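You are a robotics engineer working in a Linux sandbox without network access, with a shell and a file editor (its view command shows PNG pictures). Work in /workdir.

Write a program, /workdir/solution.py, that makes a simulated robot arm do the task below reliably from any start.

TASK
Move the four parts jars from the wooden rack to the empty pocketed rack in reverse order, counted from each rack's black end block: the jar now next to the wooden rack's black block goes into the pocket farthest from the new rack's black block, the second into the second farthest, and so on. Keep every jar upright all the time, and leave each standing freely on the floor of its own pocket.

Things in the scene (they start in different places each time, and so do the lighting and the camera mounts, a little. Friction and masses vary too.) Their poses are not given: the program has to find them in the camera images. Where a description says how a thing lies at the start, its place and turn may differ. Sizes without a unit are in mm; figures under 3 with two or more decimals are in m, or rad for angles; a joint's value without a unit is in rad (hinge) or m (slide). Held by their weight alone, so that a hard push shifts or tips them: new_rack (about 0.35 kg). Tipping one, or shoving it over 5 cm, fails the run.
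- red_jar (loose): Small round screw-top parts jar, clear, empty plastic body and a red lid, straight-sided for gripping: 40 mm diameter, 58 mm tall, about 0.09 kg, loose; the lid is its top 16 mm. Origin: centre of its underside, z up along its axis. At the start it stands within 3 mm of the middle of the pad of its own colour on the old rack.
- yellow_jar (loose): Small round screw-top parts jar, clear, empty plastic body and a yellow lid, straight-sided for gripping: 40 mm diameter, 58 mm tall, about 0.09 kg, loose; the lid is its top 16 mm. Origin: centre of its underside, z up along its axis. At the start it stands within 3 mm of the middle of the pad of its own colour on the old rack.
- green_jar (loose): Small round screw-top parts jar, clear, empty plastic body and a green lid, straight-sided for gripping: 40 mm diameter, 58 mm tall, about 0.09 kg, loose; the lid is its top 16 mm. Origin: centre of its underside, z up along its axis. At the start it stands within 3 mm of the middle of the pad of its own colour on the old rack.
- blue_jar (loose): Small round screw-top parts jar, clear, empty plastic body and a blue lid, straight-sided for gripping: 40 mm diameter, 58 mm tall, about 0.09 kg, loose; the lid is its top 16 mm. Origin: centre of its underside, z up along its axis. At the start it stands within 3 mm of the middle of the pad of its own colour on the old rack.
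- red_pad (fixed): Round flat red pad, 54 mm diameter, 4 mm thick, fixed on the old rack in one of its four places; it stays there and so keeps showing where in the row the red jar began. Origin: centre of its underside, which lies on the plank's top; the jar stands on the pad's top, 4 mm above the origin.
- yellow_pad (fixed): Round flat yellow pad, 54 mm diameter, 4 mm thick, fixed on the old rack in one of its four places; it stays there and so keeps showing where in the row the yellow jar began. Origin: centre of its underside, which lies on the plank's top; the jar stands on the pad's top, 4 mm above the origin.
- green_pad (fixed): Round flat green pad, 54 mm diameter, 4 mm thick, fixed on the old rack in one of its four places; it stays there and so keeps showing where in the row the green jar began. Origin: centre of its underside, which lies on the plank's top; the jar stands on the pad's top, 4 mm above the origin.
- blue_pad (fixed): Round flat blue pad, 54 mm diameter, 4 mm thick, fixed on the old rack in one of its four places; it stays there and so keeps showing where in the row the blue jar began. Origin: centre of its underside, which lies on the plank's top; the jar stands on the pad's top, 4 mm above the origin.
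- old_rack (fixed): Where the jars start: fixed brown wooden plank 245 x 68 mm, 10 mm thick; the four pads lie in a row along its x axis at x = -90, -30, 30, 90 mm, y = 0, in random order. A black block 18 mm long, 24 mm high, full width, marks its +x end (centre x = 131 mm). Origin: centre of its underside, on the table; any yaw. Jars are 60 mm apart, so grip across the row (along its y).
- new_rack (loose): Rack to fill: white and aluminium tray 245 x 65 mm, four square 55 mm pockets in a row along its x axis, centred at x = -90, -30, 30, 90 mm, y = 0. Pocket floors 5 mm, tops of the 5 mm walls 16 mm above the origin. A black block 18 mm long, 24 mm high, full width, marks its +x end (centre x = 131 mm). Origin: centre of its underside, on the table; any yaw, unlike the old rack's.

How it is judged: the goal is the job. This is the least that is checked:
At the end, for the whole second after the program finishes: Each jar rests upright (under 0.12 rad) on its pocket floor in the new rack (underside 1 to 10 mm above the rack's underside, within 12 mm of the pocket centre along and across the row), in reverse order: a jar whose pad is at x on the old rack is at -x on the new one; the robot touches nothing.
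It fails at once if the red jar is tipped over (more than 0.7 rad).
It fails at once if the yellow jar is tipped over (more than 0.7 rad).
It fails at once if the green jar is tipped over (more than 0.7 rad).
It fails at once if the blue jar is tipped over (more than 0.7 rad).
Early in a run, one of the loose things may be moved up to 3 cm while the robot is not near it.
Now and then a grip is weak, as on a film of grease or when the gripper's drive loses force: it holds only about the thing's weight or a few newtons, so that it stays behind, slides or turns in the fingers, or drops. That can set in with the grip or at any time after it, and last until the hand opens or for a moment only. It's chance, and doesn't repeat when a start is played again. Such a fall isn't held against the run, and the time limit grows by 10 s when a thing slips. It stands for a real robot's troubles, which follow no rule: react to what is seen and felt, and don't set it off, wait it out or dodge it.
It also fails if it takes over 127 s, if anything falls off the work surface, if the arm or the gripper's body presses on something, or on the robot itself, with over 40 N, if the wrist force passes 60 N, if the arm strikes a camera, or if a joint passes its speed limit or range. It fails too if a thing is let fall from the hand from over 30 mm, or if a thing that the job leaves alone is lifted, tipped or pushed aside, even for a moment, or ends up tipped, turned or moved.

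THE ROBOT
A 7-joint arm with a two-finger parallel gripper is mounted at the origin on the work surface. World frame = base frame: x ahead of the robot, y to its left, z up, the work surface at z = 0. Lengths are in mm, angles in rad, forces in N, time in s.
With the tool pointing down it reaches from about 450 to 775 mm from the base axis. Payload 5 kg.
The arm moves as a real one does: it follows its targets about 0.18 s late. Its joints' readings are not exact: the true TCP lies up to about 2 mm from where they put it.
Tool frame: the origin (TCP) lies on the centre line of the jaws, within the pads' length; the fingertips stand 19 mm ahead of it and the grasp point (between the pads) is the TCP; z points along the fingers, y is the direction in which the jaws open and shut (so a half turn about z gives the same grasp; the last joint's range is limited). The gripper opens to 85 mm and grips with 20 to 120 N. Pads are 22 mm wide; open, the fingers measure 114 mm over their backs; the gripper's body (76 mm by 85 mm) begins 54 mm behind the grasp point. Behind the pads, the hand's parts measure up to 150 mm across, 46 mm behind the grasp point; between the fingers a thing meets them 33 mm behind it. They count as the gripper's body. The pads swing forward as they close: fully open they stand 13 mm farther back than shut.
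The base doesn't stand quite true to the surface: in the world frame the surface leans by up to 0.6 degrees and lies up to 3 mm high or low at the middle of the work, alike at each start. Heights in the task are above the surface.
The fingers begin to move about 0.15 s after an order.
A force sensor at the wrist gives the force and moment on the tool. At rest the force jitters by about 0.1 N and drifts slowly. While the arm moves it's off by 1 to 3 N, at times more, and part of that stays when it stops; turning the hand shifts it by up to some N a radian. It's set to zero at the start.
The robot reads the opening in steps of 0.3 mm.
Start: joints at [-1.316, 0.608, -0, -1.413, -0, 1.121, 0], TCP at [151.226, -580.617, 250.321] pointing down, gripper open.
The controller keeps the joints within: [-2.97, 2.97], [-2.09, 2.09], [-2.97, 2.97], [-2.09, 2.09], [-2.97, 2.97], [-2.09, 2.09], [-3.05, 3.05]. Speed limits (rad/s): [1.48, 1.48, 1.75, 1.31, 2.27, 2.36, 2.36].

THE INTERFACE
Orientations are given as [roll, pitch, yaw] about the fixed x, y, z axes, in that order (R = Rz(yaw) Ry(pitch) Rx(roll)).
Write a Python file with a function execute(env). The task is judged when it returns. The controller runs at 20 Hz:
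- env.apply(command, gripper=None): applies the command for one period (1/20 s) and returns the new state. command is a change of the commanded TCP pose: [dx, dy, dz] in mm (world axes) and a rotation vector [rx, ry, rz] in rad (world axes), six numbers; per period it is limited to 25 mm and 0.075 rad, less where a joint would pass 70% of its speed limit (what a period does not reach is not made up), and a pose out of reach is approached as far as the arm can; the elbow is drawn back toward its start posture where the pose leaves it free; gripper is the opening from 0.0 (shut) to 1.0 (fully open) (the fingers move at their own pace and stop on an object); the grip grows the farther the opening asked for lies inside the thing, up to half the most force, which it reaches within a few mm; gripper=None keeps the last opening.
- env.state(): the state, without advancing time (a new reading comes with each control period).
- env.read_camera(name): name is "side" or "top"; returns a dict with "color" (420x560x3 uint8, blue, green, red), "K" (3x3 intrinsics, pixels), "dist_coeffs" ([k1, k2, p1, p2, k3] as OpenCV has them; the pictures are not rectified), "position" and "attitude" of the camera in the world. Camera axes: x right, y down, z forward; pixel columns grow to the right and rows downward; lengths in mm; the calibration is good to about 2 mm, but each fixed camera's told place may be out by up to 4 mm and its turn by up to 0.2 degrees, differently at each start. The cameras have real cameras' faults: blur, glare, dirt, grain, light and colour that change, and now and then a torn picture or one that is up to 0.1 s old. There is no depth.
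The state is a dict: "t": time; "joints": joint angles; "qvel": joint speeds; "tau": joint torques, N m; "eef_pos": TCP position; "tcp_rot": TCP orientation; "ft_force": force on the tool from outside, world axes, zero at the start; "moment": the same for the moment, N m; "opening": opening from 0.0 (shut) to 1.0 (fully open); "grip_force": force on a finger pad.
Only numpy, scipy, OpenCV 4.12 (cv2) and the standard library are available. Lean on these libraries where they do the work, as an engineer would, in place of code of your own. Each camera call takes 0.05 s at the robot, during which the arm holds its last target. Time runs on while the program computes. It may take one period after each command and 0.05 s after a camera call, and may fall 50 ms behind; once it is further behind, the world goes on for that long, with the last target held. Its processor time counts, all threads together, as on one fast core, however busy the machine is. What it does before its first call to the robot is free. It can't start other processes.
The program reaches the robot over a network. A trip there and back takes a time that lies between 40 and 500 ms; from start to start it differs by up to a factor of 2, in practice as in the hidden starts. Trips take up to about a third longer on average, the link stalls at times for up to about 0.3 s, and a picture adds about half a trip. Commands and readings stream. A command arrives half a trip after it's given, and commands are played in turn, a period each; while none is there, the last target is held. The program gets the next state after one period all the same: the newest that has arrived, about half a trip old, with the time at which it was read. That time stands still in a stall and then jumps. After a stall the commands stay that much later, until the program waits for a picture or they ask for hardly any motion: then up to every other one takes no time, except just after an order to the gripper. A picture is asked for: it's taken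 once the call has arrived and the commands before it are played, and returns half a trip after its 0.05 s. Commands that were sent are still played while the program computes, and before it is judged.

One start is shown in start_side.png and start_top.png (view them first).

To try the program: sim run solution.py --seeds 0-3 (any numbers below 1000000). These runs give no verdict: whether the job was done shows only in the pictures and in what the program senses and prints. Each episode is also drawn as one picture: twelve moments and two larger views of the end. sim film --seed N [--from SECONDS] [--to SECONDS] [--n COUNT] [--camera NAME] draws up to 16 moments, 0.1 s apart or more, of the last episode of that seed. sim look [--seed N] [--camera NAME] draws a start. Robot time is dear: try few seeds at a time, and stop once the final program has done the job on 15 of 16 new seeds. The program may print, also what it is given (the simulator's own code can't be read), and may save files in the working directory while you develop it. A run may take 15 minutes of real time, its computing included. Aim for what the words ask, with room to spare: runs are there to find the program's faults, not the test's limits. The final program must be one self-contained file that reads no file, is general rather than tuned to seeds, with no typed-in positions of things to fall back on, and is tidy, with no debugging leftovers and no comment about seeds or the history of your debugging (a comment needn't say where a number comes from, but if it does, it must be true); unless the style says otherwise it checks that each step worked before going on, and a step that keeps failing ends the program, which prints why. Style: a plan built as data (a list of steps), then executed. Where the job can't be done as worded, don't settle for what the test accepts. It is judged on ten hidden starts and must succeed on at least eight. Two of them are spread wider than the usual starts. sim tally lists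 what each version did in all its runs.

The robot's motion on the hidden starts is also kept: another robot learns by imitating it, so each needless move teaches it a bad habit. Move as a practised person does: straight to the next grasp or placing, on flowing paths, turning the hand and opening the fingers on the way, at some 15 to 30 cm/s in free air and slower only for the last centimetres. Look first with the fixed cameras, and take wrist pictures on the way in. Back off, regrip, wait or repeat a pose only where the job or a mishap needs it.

View /workdir/start_side.png

View /workdir/start_top.png

```bash
cd /workdir; ls -la; sim --help; sim run --help; sim look --help; sim film --help; nproc; python3 -c "import cv2,scipy,numpy;print(cv2.__version__,scipy.__version__,numpy.__version__)"
```

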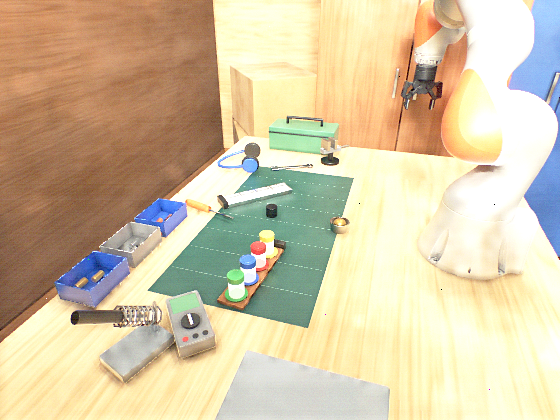

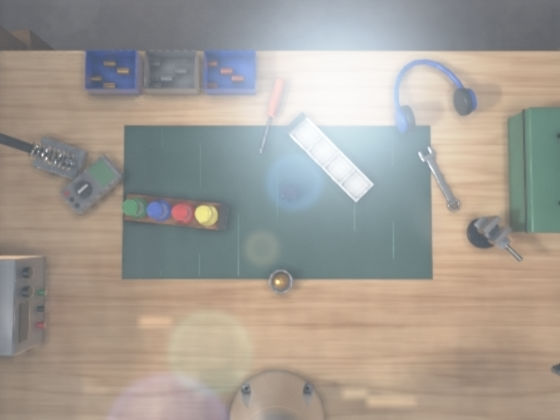

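```text
total 596
drwxr-xr-x  3 agent agent   4096 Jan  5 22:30 .
drwxr-xr-x 23 root  root    4096 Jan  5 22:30 ..
drwxr-xr-x  2 agent agent   4096 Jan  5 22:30 pics
-rw-r--r--  1 agent agent 380027 Jan  1  1970 start_side.png
-rw-r--r--  1 agent agent 216037 Jan  1  1970 start_top.png
usage: sim [-h] {run,look,film,tally} ...

positional arguments:
  {run,look,film,tally}

options:
  -h, --help            show this help message and exit
usage: sim run [-h] [--seeds SEEDS] [--film] program

positional arguments:
  program

options:
  -h, --help     show this help message and exit
  --seeds SEEDS
  --film
usage: sim look [-h] [--seed SEED] [--camera CAMERA]

options:
  -h, --help       show this help message and exit
  --seed SEED
  --camera CAMERA
usage: sim film [-h] [--seed SEED] [--from START] [--to STOP] [--n N]
                [--camera CAMERA]

options:
  -h, --help       show this help message and exit
  --seed SEED
  --from START
  --to STOP
  --n N
  --camera CAMERA
4
4.12.0 1.16.1 2.3.5
```

```bash
cd /workdir; for s in 0 1 2 3; do sim look --seed $s; done; ls -la . pics; sim tally
```

```text
picture: /workdir/pics/look_1.png
picture: /workdir/pics/look_2.png
picture: /workdir/pics/look_3.png
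picture: /workdir/pics/look_4.png
.:
total 596
drwxr-xr-x  3 agent agent   4096 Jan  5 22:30 .
drwxr-xr-x 23 root  root    4096 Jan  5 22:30 ..
drwxr-xr-x  2 agent agent   4096 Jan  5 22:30 pics
-rw-r--r--  1 agent agent 380027 Jan  1  1970 start_side.png
-rw-r--r--  1 agent agent 216037 Jan  1  1970 start_top.png

pics:
total 1272
drwxr-xr-x 2 agent agent   4096 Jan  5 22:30 .
drwxr-xr-x 3 agent agent   4096 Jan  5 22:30 ..
-rw-r--r-- 1 agent agent 296877 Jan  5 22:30 look_1.png
-rw-r--r-- 1 agent agent 324067 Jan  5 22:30 look_2.png
-rw-r--r-- 1 agent agent 275532 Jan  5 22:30 look_3.png
-rw-r--r-- 1 agent agent 386149 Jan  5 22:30 look_4.png
no runs yet
```

View /workdir/pics/look_1.png

View /workdir/pics/look_2.png

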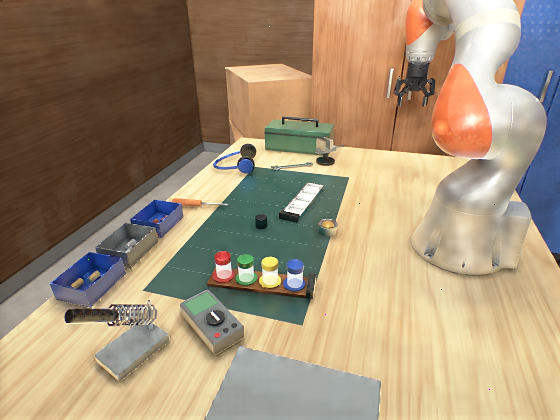

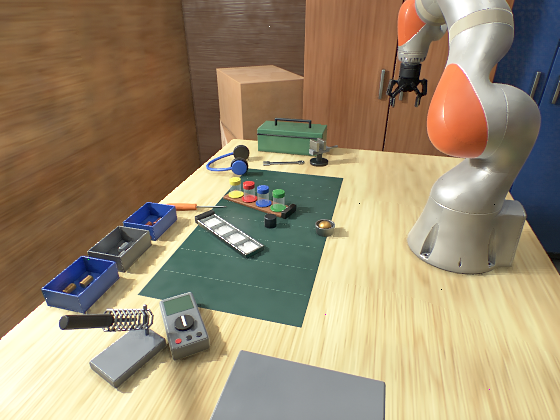

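```bash
cd /workdir; mkdir -p data dev; cat > dev/probe.py <<'E'
import numpy as np, pickle, time, os
def execute(env):
    out=[]
    print(env.state())
    for i in range(3):
        for c in ("top","side"):
            d=env.read_camera(c); d=dict(d); d['name']=c; d['t']=env.state()['t']; out.append(d)
    print([round(d['t'],2) for d in out])
    for d in out[:2]: print({k:v for k,v in d.items() if k!='color'})
    pickle.dump(out,open('/workdir/data/p_%d.pkl'%(int(abs(out[0]['position'][0]*1e4))%100000),'wb'))
E
time sim run dev/probe.py --seeds 0-3; ls -la data pics
```

```bash
cd /workdir; for s in $(seq 0 23); do sim look --seed $s --camera top; done | tail -3
```

```text
seed 0: ran (2.02 s)
  peaks (forces smoothed over 0.04 s; joint_speed as a share of its limit): {'wrist_N': 0.03, 'joint_speed': 0.0}
  printed:
    {'t': 0.0, 'joints': array([-1.31600371e+00,  6.07798090e-01,  7.12733953e-06, -1.41319837e+00,
            9.42228167e-08,  1.12058954e+00,  7.12035206e-06]), 'qvel': array([-0.00294993, -0.00108149, -0.00230159,  0.00064835,  0.00129926,
            0.00546893,  0.00034496]), 'tau': array([-2.39032132e-01, -5.80730342e+01, -6.00834695e-01,  2.39721983e+01,
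           -6.58939606e-01, -9.87084326e-03,  1.56630129e-02]), 'eef_pos': array([ 151.22857229, -580.62023569,  250.32282756]), 'tcp_rot': array([-3.14158850e+00, -6.64893307e-06, -1.31600502e+00]), 'ft_force': array([0., 0., 0.]), 'moment': array([-0.00141999, -0.0009185 , -0.0021359 ]), 'grip_force': 0.0, 'opening': 0.9985128805620607}
    [0.09, 0.22, 0.34, 0.46, 0.57, 0.69]
    {'K': array([[468.57125,   0.     , 279.5    ],
           [  0.     , 468.57125, 209.5    ],
           [  0.     ,   0.     ,   1.     ]]), 'dist_coeffs': array([0., 0., 0., 0., 0.]), 'position': array([ 441.94829958,   -4.86069545, 1195.13103989]), 'attitude': array([-3.07330135,  0.00419285, -1.55824763]), 'name': 'top', 't': 0.0917}
    {'K': array([[372.05875 ,   0.      , 277.77625 ],
           [  0.      , 372.05875 , 208.594375],
           [  0.      ,   0.      ,   1.      ]]), 'dist_coeffs': array([0., 0., 0., 0., 0.]), 'position': array([229.05502981, 963.94638834, 615.8263911 ]), 'attitude': array([-2.08779514,  0.00957532, -2.85019347]), 'name': 'side', 't': 0.2167}
seed 1: ran (2.02 s)
  peaks (forces smoothed over 0.04 s; joint_speed as a share of its limit): {'wrist_N': 0.03, 'joint_speed': 0.0}
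  printed:
    {'t': 0.0, 'joints': array([-1.31599924e+00,  6.07802191e-01,  8.86463791e-07, -1.41320282e+00,
            1.35837368e-06,  1.12060138e+00, -1.72494068e-06]), 'qvel': array([-2.52930220e-03, -1.32457681e-05,  3.18633277e-03,  3.13677233e-03,
            1.66032948e-03,  3.28554153e-03,  1.16904619e-03]), 'tau': array([-2.36745716e-01, -5.80560211e+01, -5.92655876e-01,  2.39924505e+01,
           -6.43784549e-01, -3.33661941e-03,  1.53966334e-02]), 'eef_pos': array([ 151.22666639, -580.61474561,  250.31876267]), 'tcp_rot': array([-3.14159092e+00,  1.37434620e-05, -1.31599738e+00]), 'ft_force': array([0., 0., 0.]), 'moment': array([ 0.00210772, -0.00482237,  0.00142675]), 'grip_force': 0.0, 'opening': 0.9985128805620607}
    [0.09, 0.22, 0.33, 0.47, 0.57, 0.7]
    {'K': array([[468.57125,   0.     , 279.5    ],
           [  0.     , 468.57125, 209.5    ],
           [  0.     ,   0.     ,   1.     ]]), 'dist_coeffs': array([0., 0., 0., 0., 0.]), 'position': array([ 443.83183516,   15.11599098, 1178.6797967 ]), 'attitude': array([-3.07125262, -0.0229229 , -1.55662953]), 'name': 'top', 't': 0.0917}
    {'K': array([[372.05875 ,   0.      , 277.77625 ],
           [  0.      , 372.05875 , 208.594375],
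           [  0.      ,   0.      ,   1.      ]]), 'dist_coeffs': array([0., 0., 0., 0., 0.]), 'position': array([245.49086648, 961.60396271, 611.45086122]), 'attitude': array([-2.08155752,  0.00692159, -2.87853211]), 'name': 'side', 't': 0.2167}
seed 2: ran (2.1 s)
  peaks (forces smoothed over 0.04 s; joint_speed as a share of its limit): {'wrist_N': 0.03, 'joint_speed': 0.0}
  printed:
    {'t': 0.0, 'joints': array([-1.31599322e+00,  6.07802344e-01,  3.76464451e-06, -1.41319879e+00,
           -3.51038964e-06,  1.12060497e+00,  1.25742233e-06]), 'qvel': array([ 0.00171962,  0.00113442,  0.00180445, -0.00144867,  0.00130524,
            0.00181784,  0.00027989]), 'tau': array([-2.39339055e-01, -5.80716372e+01, -6.18083305e-01,  2.39720127e+01,
           -6.54278685e-01, -8.71618811e-03, -2.73934887e-03]), 'eef_pos': array([ 151.23072494, -580.6145268 ,  250.32012471]), 'tcp_rot': array([ 3.14159164e+00,  1.34497077e-05, -1.31598986e+00]), 'ft_force': array([0., 0., 0.]), 'moment': array([ 0.00053082,  0.00276934, -0.00150828]), 'grip_force': 0.0, 'opening': 0.9985128805620607}
    [0.11, 0.24, 0.38, 0.51, 0.64, 0.78]
    {'K': array([[468.57125,   0.     , 279.5    ],
           [  0.     , 468.57125, 209.5    ],
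           [  0.     ,   0.     ,   1.     ]]), 'dist_coeffs': array([0., 0., 0., 0., 0.]), 'position': array([ 439.90067379,  -12.58270452, 1177.58583872]), 'attitude': array([-3.07903012,  0.0336631 , -1.56801815]), 'name': 'top', 't': 0.1083}
    {'K': array([[372.05875 ,   0.      , 277.77625 ],
           [  0.      , 372.05875 , 208.594375],
           [  0.      ,   0.      ,   1.      ]]), 'dist_coeffs': array([0., 0., 0., 0., 0.]), 'position': array([229.91298958, 971.25571125, 619.20453832]), 'attitude': array([-2.07722296, -0.01237222, -2.84184863]), 'name': 'side', 't': 0.2417}
seed 3: ran (2.16 s)
  peaks (forces smoothed over 0.04 s; joint_speed as a share of its limit): {'wrist_N': 0.03, 'joint_speed': 0.0}
  printed:
    {'t': 0.0, 'joints': array([-1.31599756e+00,  6.07801539e-01, -7.05023738e-07, -1.41319930e+00,
            7.38133633e-06,  1.12059902e+00,  2.66853764e-06]), 'qvel': array([ 2.18154202e-04,  1.70212747e-03, -4.87006698e-04, -7.78943583e-04,
           -8.83450791e-05, -6.48040676e-04, -9.52232077e-05]), 'tau': array([-2.22066320e-01, -5.80643720e+01, -6.09200951e-01,  2.39564755e+01,
           -6.54720995e-01,  1.15864434e-03,  1.89473410e-02]), 'eef_pos': array([ 151.22884897, -580.61659137,  250.32042466]), 'tcp_rot': array([-3.14158641e+00,  7.20493036e-06, -1.31600402e+00]), 'ft_force': array([0., 0., 0.]), 'moment': array([-0.00140278, -0.00195012, -0.00298207]), 'grip_force': 0.0, 'opening': 0.9985128805620607}
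    [0.11, 0.25, 0.41, 0.54, 0.68, 0.83]
    {'K': array([[468.57125,   0.     , 279.5    ],
           [  0.     , 468.57125, 209.5    ],
           [  0.     ,   0.     ,   1.     ]]), 'dist_coeffs': array([0., 0., 0., 0., 0.]), 'position': array([ 468.93648935,  -16.33507902, 1210.99418904]), 'attitude': array([-3.1136089 ,  0.01016665, -1.55589524]), 'name': 'top', 't': 0.1083}
    {'K': array([[372.05875 ,   0.      , 277.77625 ],
           [  0.      , 372.05875 , 208.594375],
           [  0.      ,   0.      ,   1.      ]]), 'dist_coeffs': array([0., 0., 0., 0., 0.]), 'position': array([246.54157328, 972.56405421, 607.76166014]), 'attitude': array([-2.09769855, -0.00745427, -2.86299356]), 'name': 'side', 't': 0.25}
4 run
data:
total 16568
drwxr-xr-x 2 agent agent    4096 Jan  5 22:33 .
drwxr-xr-x 5 agent agent    4096 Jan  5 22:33 ..
-rw-r--r-- 1 agent agent 4235966 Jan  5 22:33 p_19482.pkl
-rw-r--r-- 1 agent agent 4235966 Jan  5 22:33 p_38318.pkl
-rw-r--r-- 1 agent agent 4235966 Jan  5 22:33 p_89364.pkl
-rw-r--r-- 1 agent agent 4235966 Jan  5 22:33 p_99006.pkl

pics:
total 1272
drwxr-xr-x 2 agent agent   4096 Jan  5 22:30 .
drwxr-xr-x 5 agent agent   4096 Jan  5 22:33 ..
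-rw-r--r-- 1 agent agent 296877 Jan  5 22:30 look_1.png
-rw-r--r-- 1 agent agent 324067 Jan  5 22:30 look_2.png
-rw-r--r-- 1 agent agent 275532 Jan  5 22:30 look_3.png
-rw-r--r-- 1 agent agent 386149 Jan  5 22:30 look_4.png

real	0m4.095s
user	0m0.019s
sys	0m0.008s
```

```text
picture: /workdir/pics/look_26.png
picture: /workdir/pics/look_27.png
picture: /workdir/pics/look_28.png
```

```bash
cd /workdir; cat > dev/m.py <<'E'
import cv2,numpy as np
for k,r in enumerate((range(5,17),range(17,29))):
    ims=[cv2.resize(cv2.imread(f'pics/look_{i}.png')[60:330,70:490],None,fx=1.3,fy=1.3,interpolation=cv2.INTER_CUBIC) for i in r]
    cv2.imwrite(f'pics/m{k}.png',np.vstack([np.hstack(ims[i:i+3]) for i in range(0,12,3)]))
E
python3 dev/m.py
```

View /workdir/pics/m0.png

View /workdir/pics/m1.png

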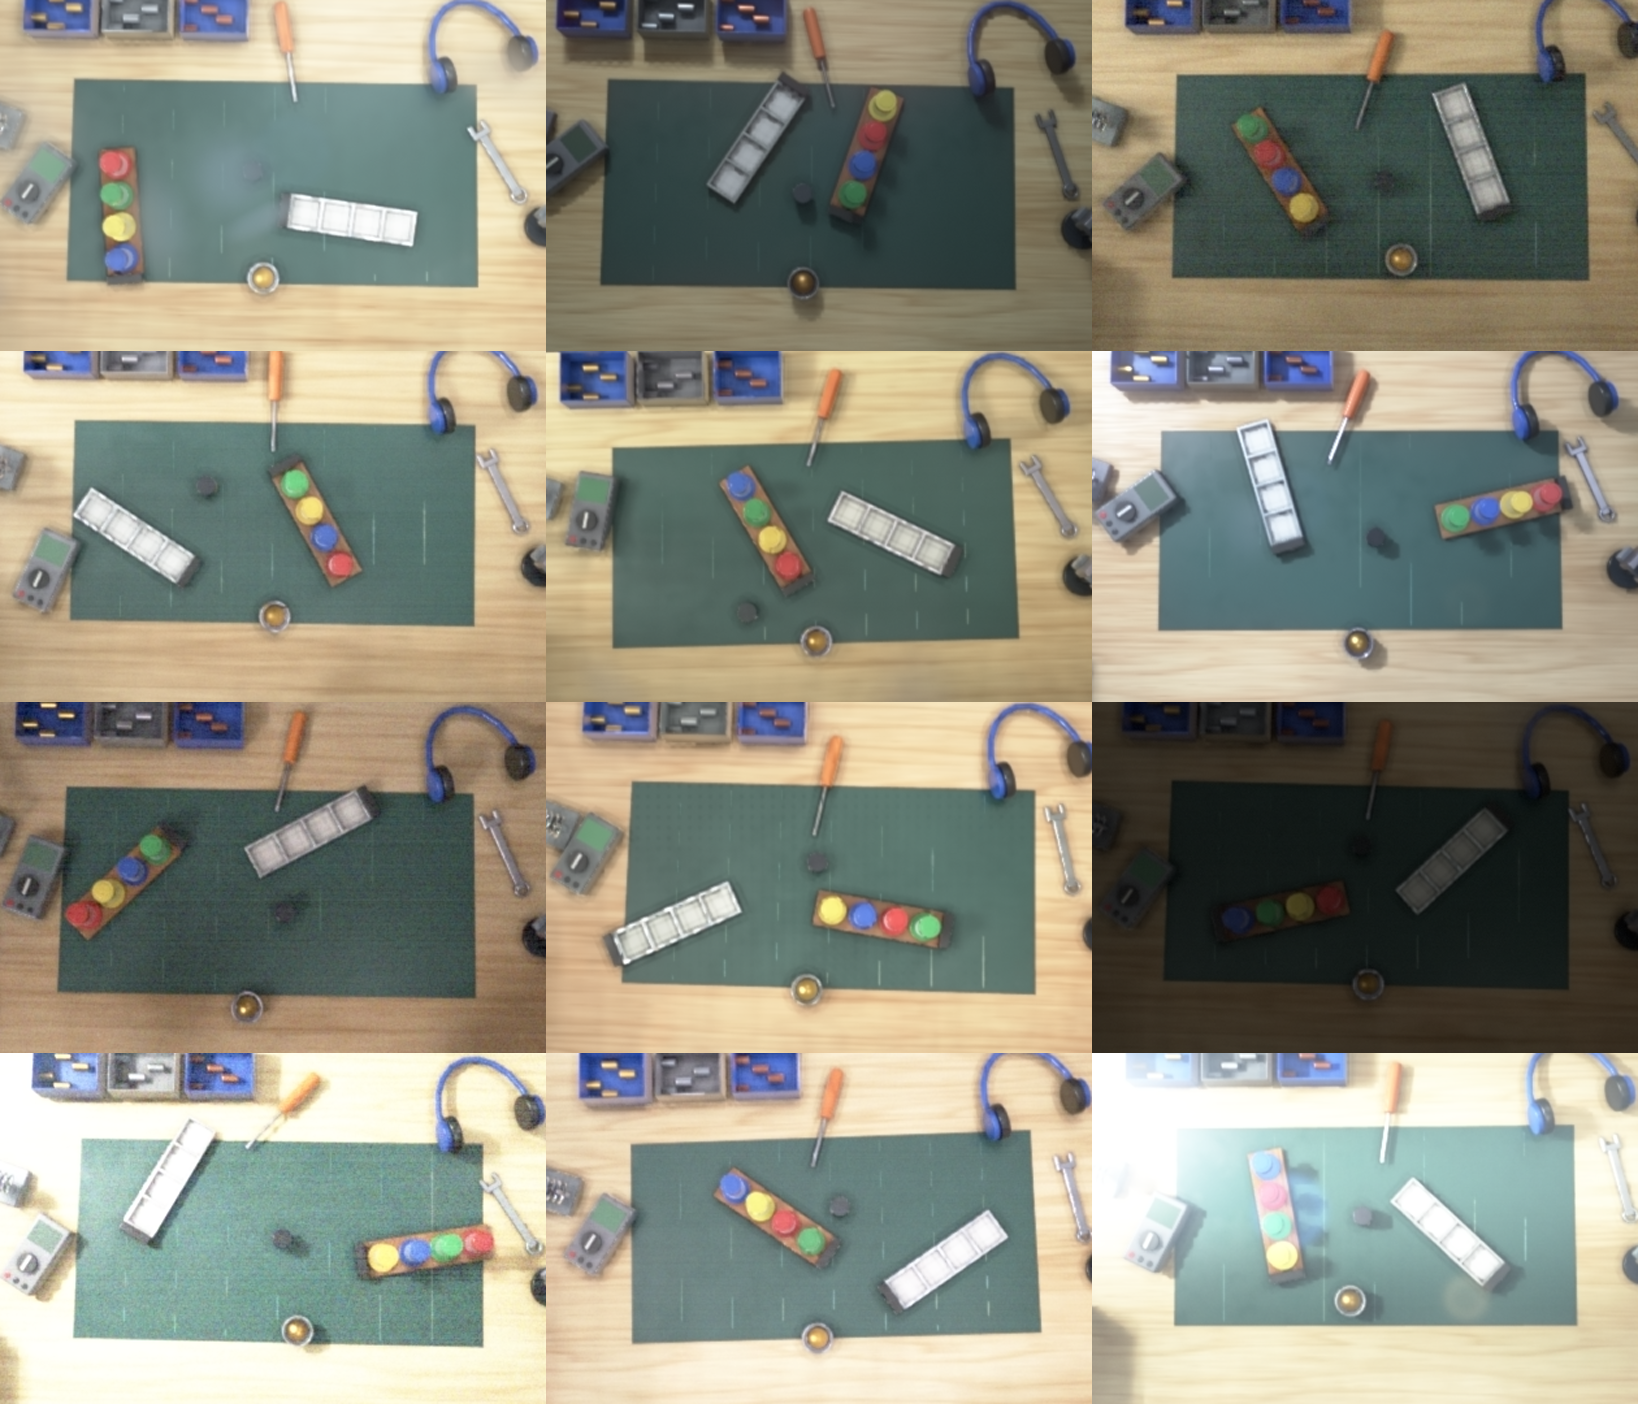

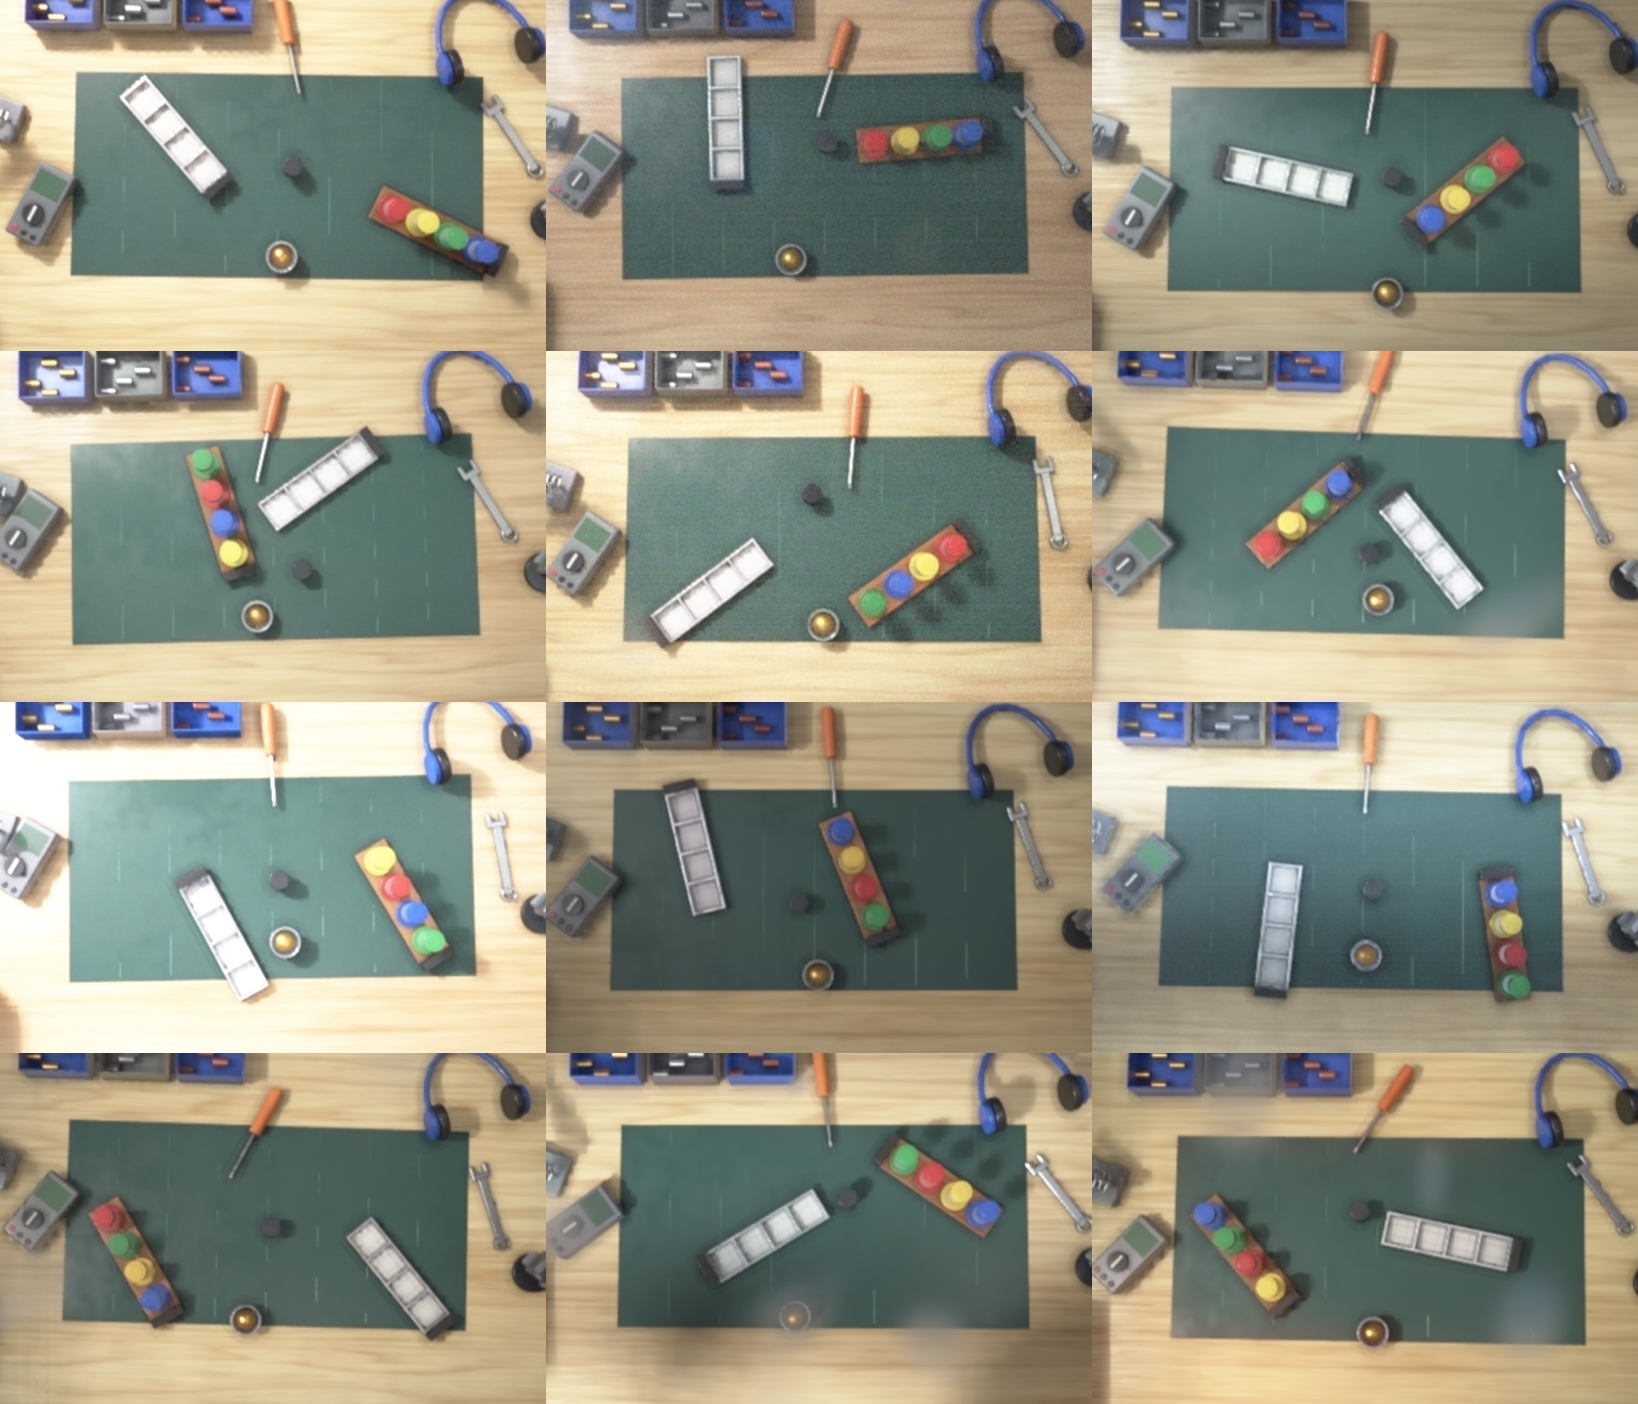

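```bash
cd /workdir; mv data/p_19482.pkl data/s0.pkl; mv data/p_38318.pkl data/s1.pkl; mv data/p_99006.pkl data/s2.pkl; mv data/p_89364.pkl data/s3.pkl
cat > dev/m.py <<'E'
import cv2,numpy as np,pickle
rows=[]
for s in range(4):
    d=pickle.load(open(f'data/s{s}.pkl','rb'))
    t=cv2.resize(d[0]['color'][110:290,120:410],None,fx=3.3,fy=3.3,interpolation=cv2.INTER_CUBIC)
    u=cv2.resize(d[1]['color'][150:330,160:370],None,fx=3.3,fy=3.3,interpolation=cv2.INTER_CUBIC)
    rows.append(np.hstack([t,u]))
cv2.imwrite('pics/m0.png',np.vstack(rows[:2]));cv2.imwrite('pics/m1.png',np.vstack(rows[2:]))
E
python3 dev/m.py;  for s in $(seq 0 23); do sim look --seed $s --camera side; done | tail -1
python3 - <<'E'
import cv2,numpy as np
ims=[cv2.resize(cv2.imread(f'/workdir/pics/look_{i}.png')[140:340,130:380],None,fx=1.6,fy=1.6,interpolation=cv2.INTER_CUBIC) for i in range(33,49)]
cv2.imwrite(f'/workdir/pics/m2.png',np.vstack([np.hstack(ims[i:i+4]) for i in range(0,16,4)]))
E
```

View /workdir/pics/m0.png

View /workdir/pics/m1.png

View /workdir/pics/m2.png

```text
picture: /workdir/pics/look_52.png
```

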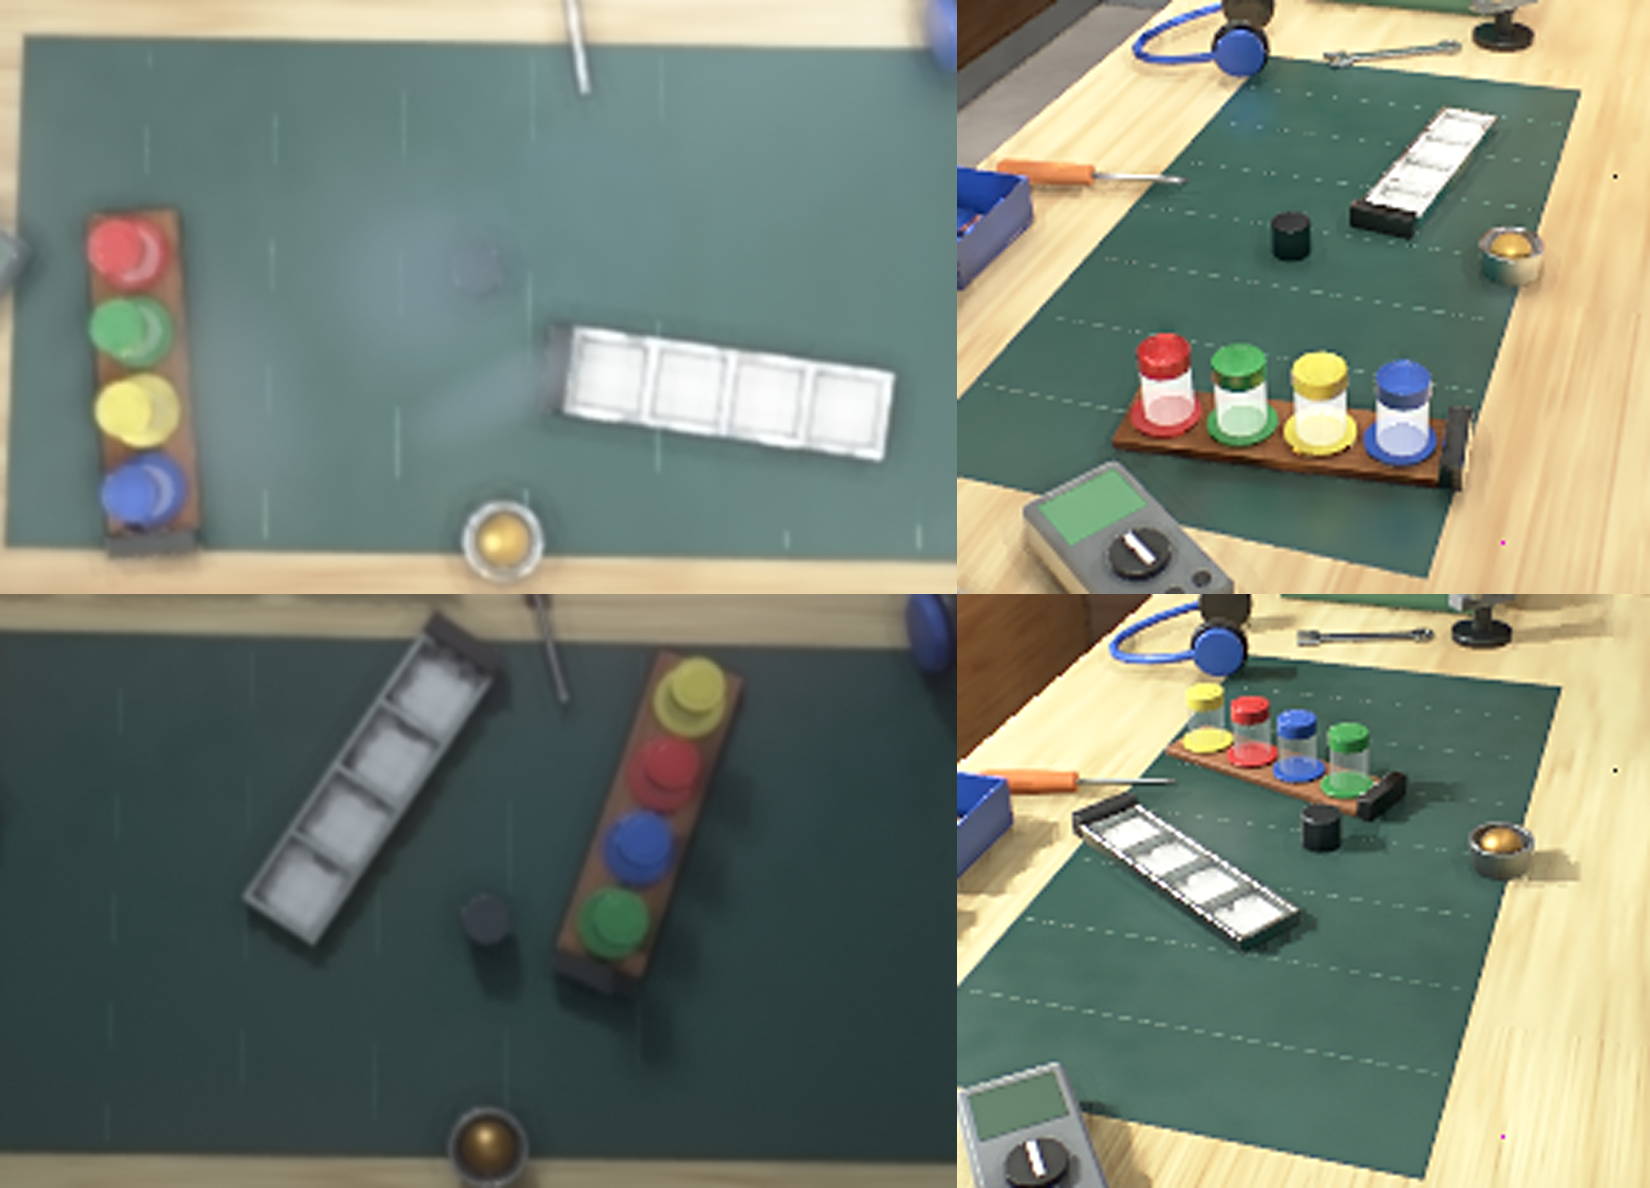

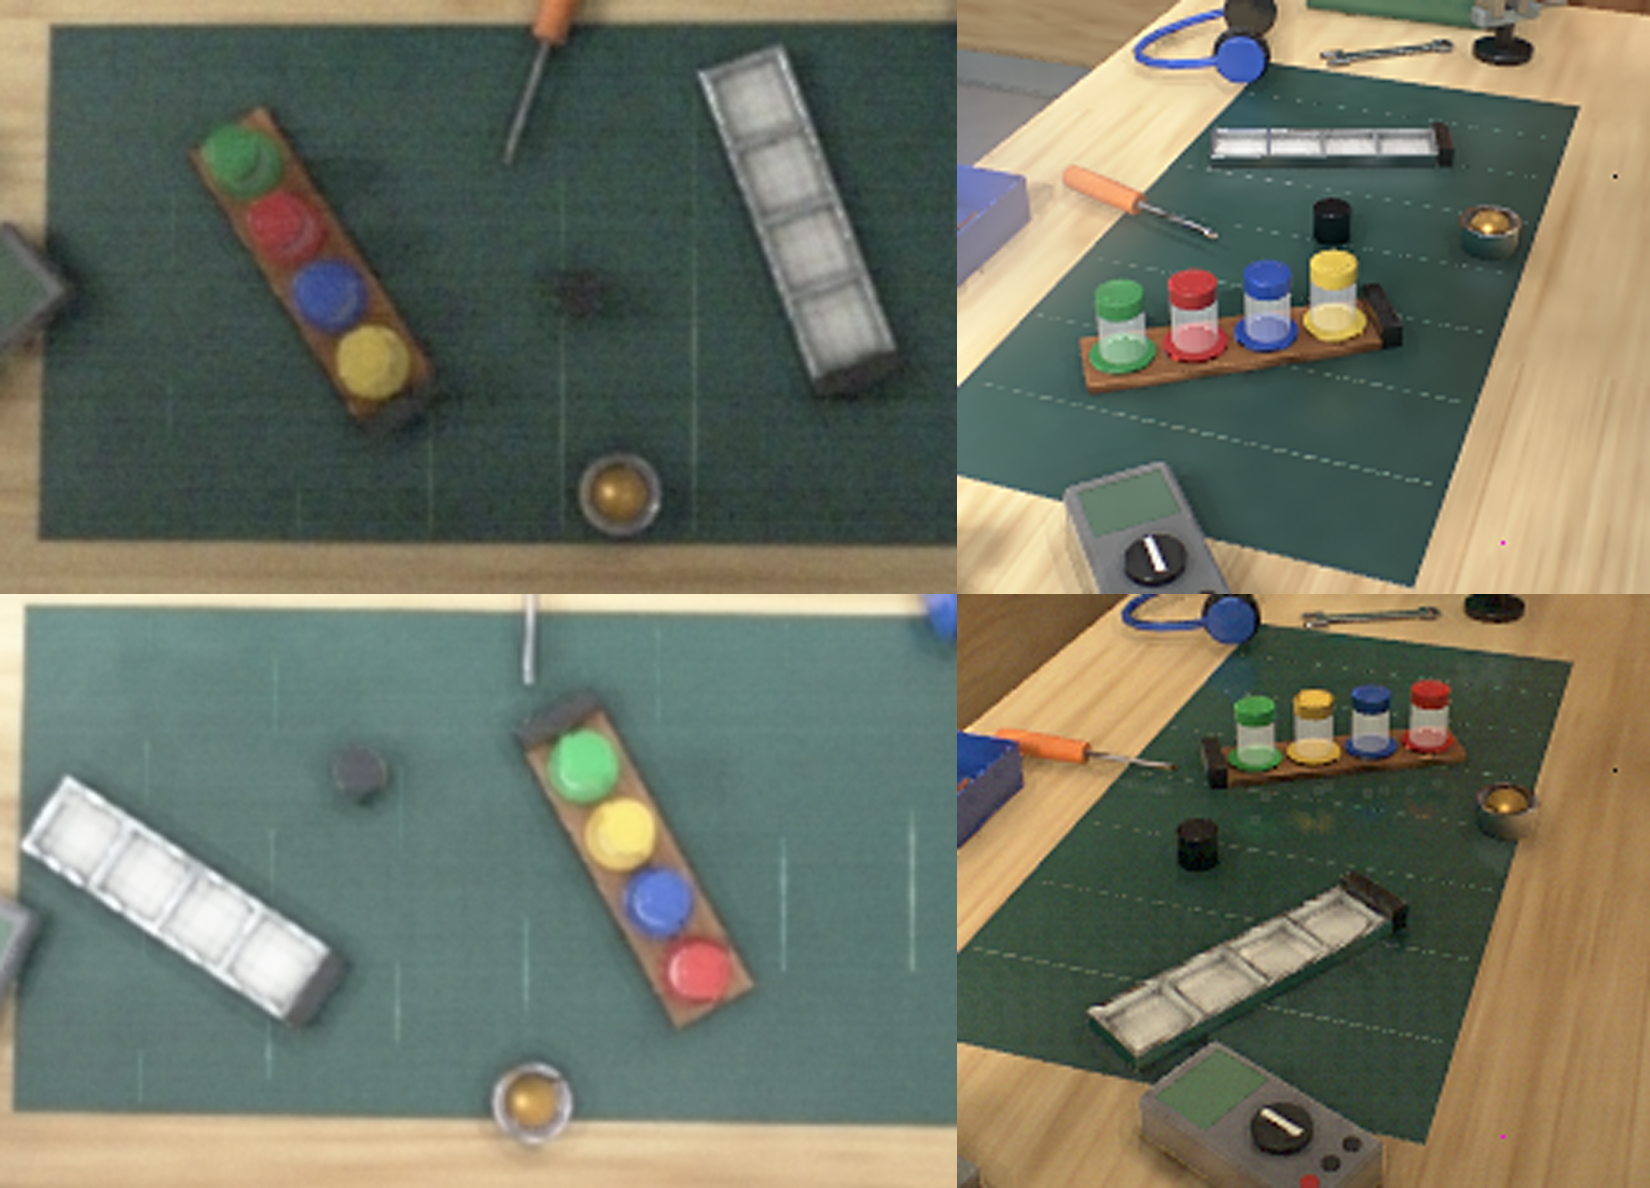

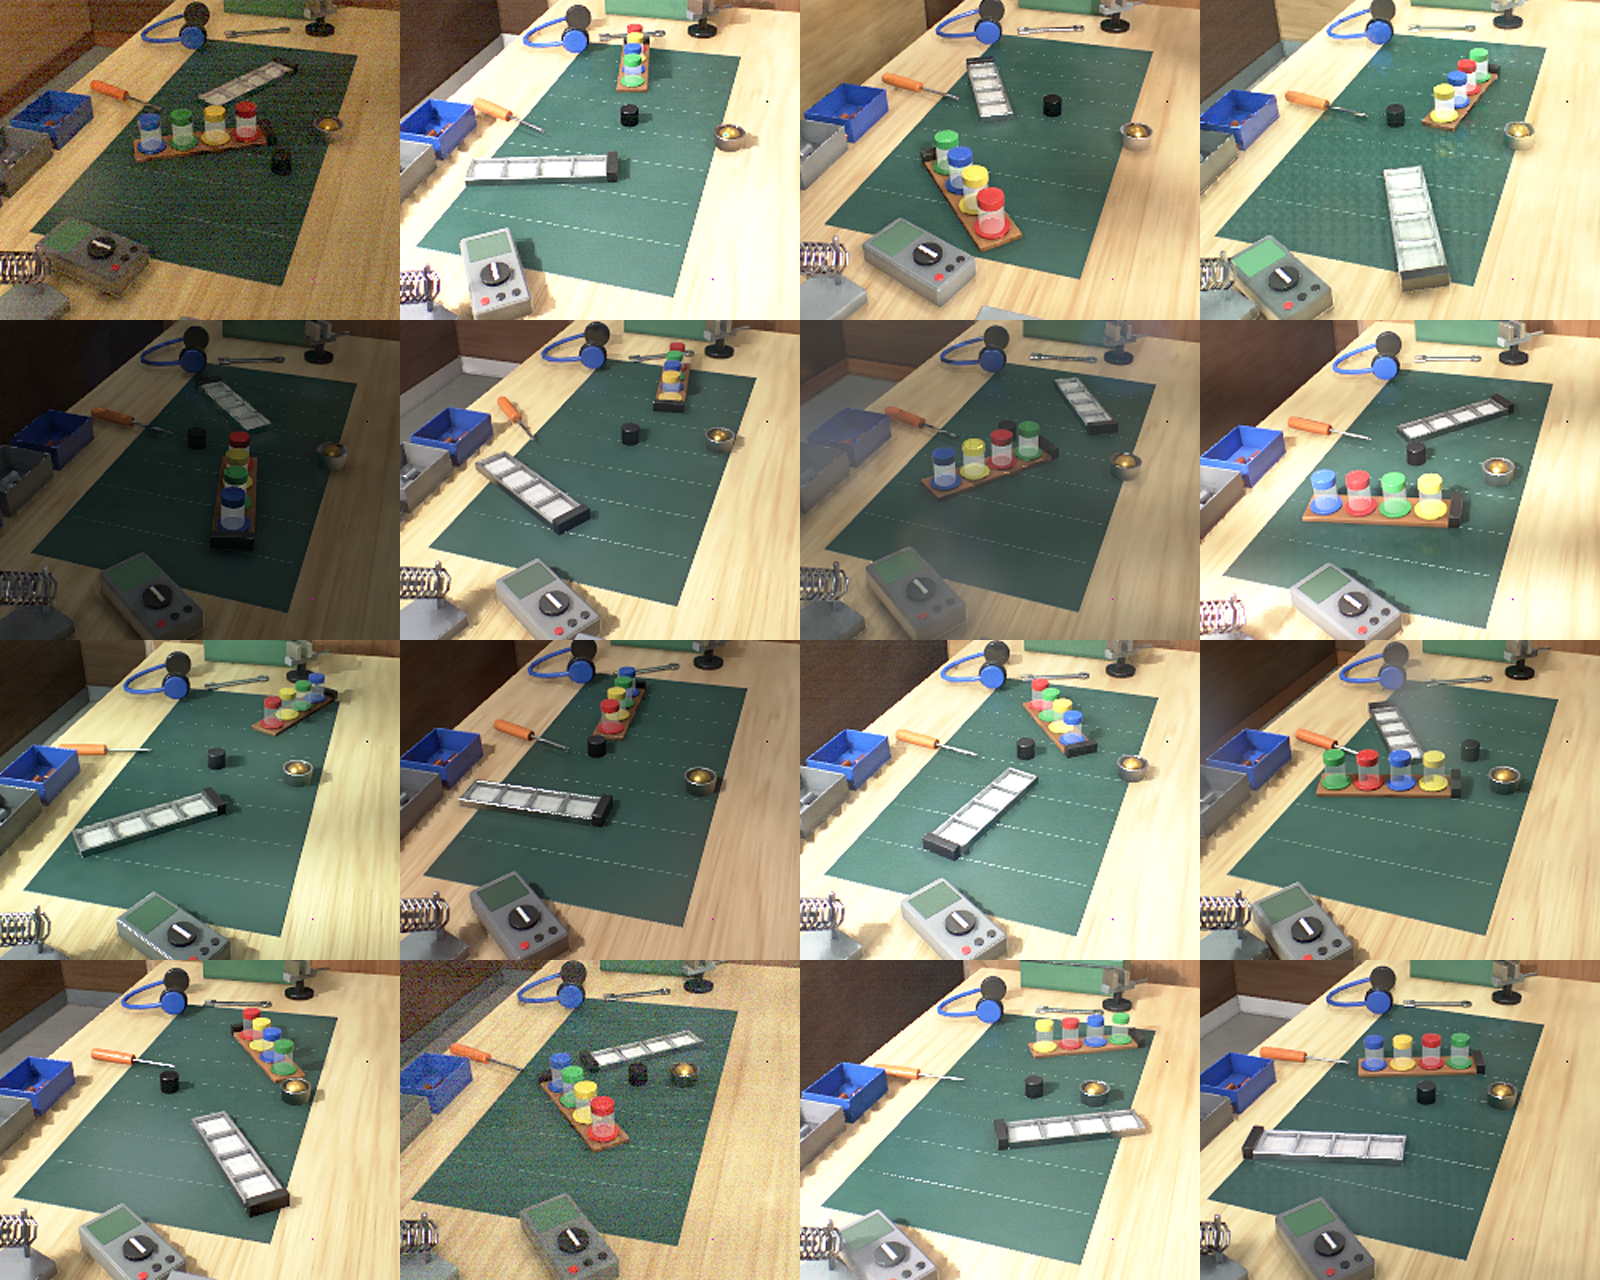

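```bash
cd /workdir; mkdir -p looks; for s in $(seq 0 23); do cp pics/look_$((s+5)).png looks/top_$s.png; cp pics/look_$((s+29)).png looks/side_$s.png; done
time (for s in $(seq 24 79); do for c in top side; do f=$(sim look --seed $s --camera $c | sed 's/picture: //'); mv $f looks/${c}_$s.png; done; done); rm pics/look_*; ls looks | wc -l; sim tally
cat > dev/mat.py <<'E'
import cv2,numpy as np,pickle
from scipy.spatial.transform import Rotation as Ro
from scipy.optimize import least_squares
from scipy.ndimage import map_coordinates
def proj(d,P):
    R=Ro.from_euler('xyz',d['attitude']).as_matrix(); q=(P-d['position'])@R; return (q/q[:,2:])[:,:]@d['K'].T[:,:2]
def back(d,uv,z=0):
    R=Ro.from_euler('xyz',d['attitude']).as_matrix(); r=np.c_[uv,np.ones(len(uv))]@np.linalg.inv(d['K']).T@R.T
    return d['position']+r*((z-d['position'][2])/r[:,2:])
def corners(img,c0,rng=30):
    g=cv2.GaussianBlur(img[...,2].astype(np.float32),(0,0),0.8); lg=np.log(g+5)
    L=[];cen=c0.mean(0)
    for i in range(4):
        a,b=c0[i],c0[(i+1)%4]; t=(b-a)/np.linalg.norm(b-a); n=np.array([-t[1],t[0]]); n*=np.sign(n@(a-cen))
        s=np.linspace(.1,.9,50); o=np.arange(-rng,rng+.1,1.)
        A,B=np.meshgrid(o,np.arange(-12,12.1,1.)); off=A.ravel()[:,None]+B.ravel()[:,None]*(s-.5)
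        P=a+s[:,None]*(b-a)+off[...,None]*n
        f=lambda im,P: map_coordinates(im,[P[...,1],P[...,0]],order=1)
        sc=(np.tanh((f(lg,P+1.5*n)-f(lg,P-1.5*n))/.3)+.5*np.tanh((f(lg,P+6*n)-f(lg,P-6*n))/.3)).mean(1); P=P[sc.argmax()]
        o=np.arange(-2,2.01,.1); Q=P[:,None]+o[:,None]*n; e=f(g,Q+n)-f(g,Q-n); w=np.maximum(e-.7*e.max(1,keepdims=True),0)+1e-9
        P=P+((w*o).sum(1)/w.sum(1))[:,None]*n
        vx,vy,x,y=cv2.fitLine(P.astype(np.float32),cv2.DIST_L1,0,.01,.01).ravel(); L.append(np.array([-vy,vx,vy*x-vx*y]))
    C=np.array([np.cross(L[i-1],L[i]) for i in range(4)]); return C[:,:2]/C[:,2:]
M0=np.array([[350,380,0],[730,380,0],[730,-380,0],[350,-380,0.]])
if __name__=='__main__':
  np.set_printoptions(precision=1,suppress=True,linewidth=150)
  for s in range(4):
    D=pickle.load(open(f'data/s{s}.pkl','rb'))
    for d in D[:4]:
        print(s,d['name'],back(d,corners(d['color'],proj(d,M0)))[:,:2].ravel())
E
python3 dev/mat.py
```

```text
160
version 1, dev/probe.py: 4 runs, on seeds 0-3; peak wrist force 0 N, highest fall 0 mm, largest shift of a thing to be left alone 0 mm
The program as it stands hasn't run.
0 top [ 350.6  401.6  751.   400.8  748.4 -400.3  348.8 -399.8]
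0 side [ 349.6  401.4  748.1  400.1  745.5 -384.1  349.8 -388.9]
0 top [ 350.6  401.6  751.   400.8  748.3 -400.3  348.9 -399.8]
0 side [ 349.6  401.4  748.1  400.1  745.5 -384.2  349.8 -388.9]
1 top [ 348.2  403.8  747.7  404.5  747.  -394.2  349.4 -393.7]
1 side [ 350.   396.8  750.1  402.3  748.8 -395.9  349.9 -395.6]
1 top [ 348.2  403.8  747.7  404.5  747.1 -394.3  349.5 -393.6]
1 side [ 350.   397.4  750.1  400.6  748.8 -395.8  349.9 -395.6]
2 top [ 351.3  401.9  752.   401.8  750.4 -399.7  350.8 -399.1]
2 side [ 353.   399.5  756.4  397.2  752.2 -400.9  351.3 -395.8]
2 top [ 351.2  401.9  752.1  401.8  750.4 -399.5  350.9 -399.2]
2 side [ 353.   399.5  756.4  397.2  752.2 -400.9  351.3 -395.8]
3 top [ 348.9  398.2  749.7  398.3  749.7 -403.6  349.7 -403.2]
3 side [ 352.5  394.8  755.8  400.4  754.6 -405.4  352.4 -402.4]
3 top [ 348.9  398.2  749.7  398.4  749.9 -403.7  349.6 -403.3]
3 side [ 352.5  396.   755.8  400.   754.7 -405.5  352.4 -402.4]

real	1m56.302s
user	0m2.733s
sys	0m0.714s
```

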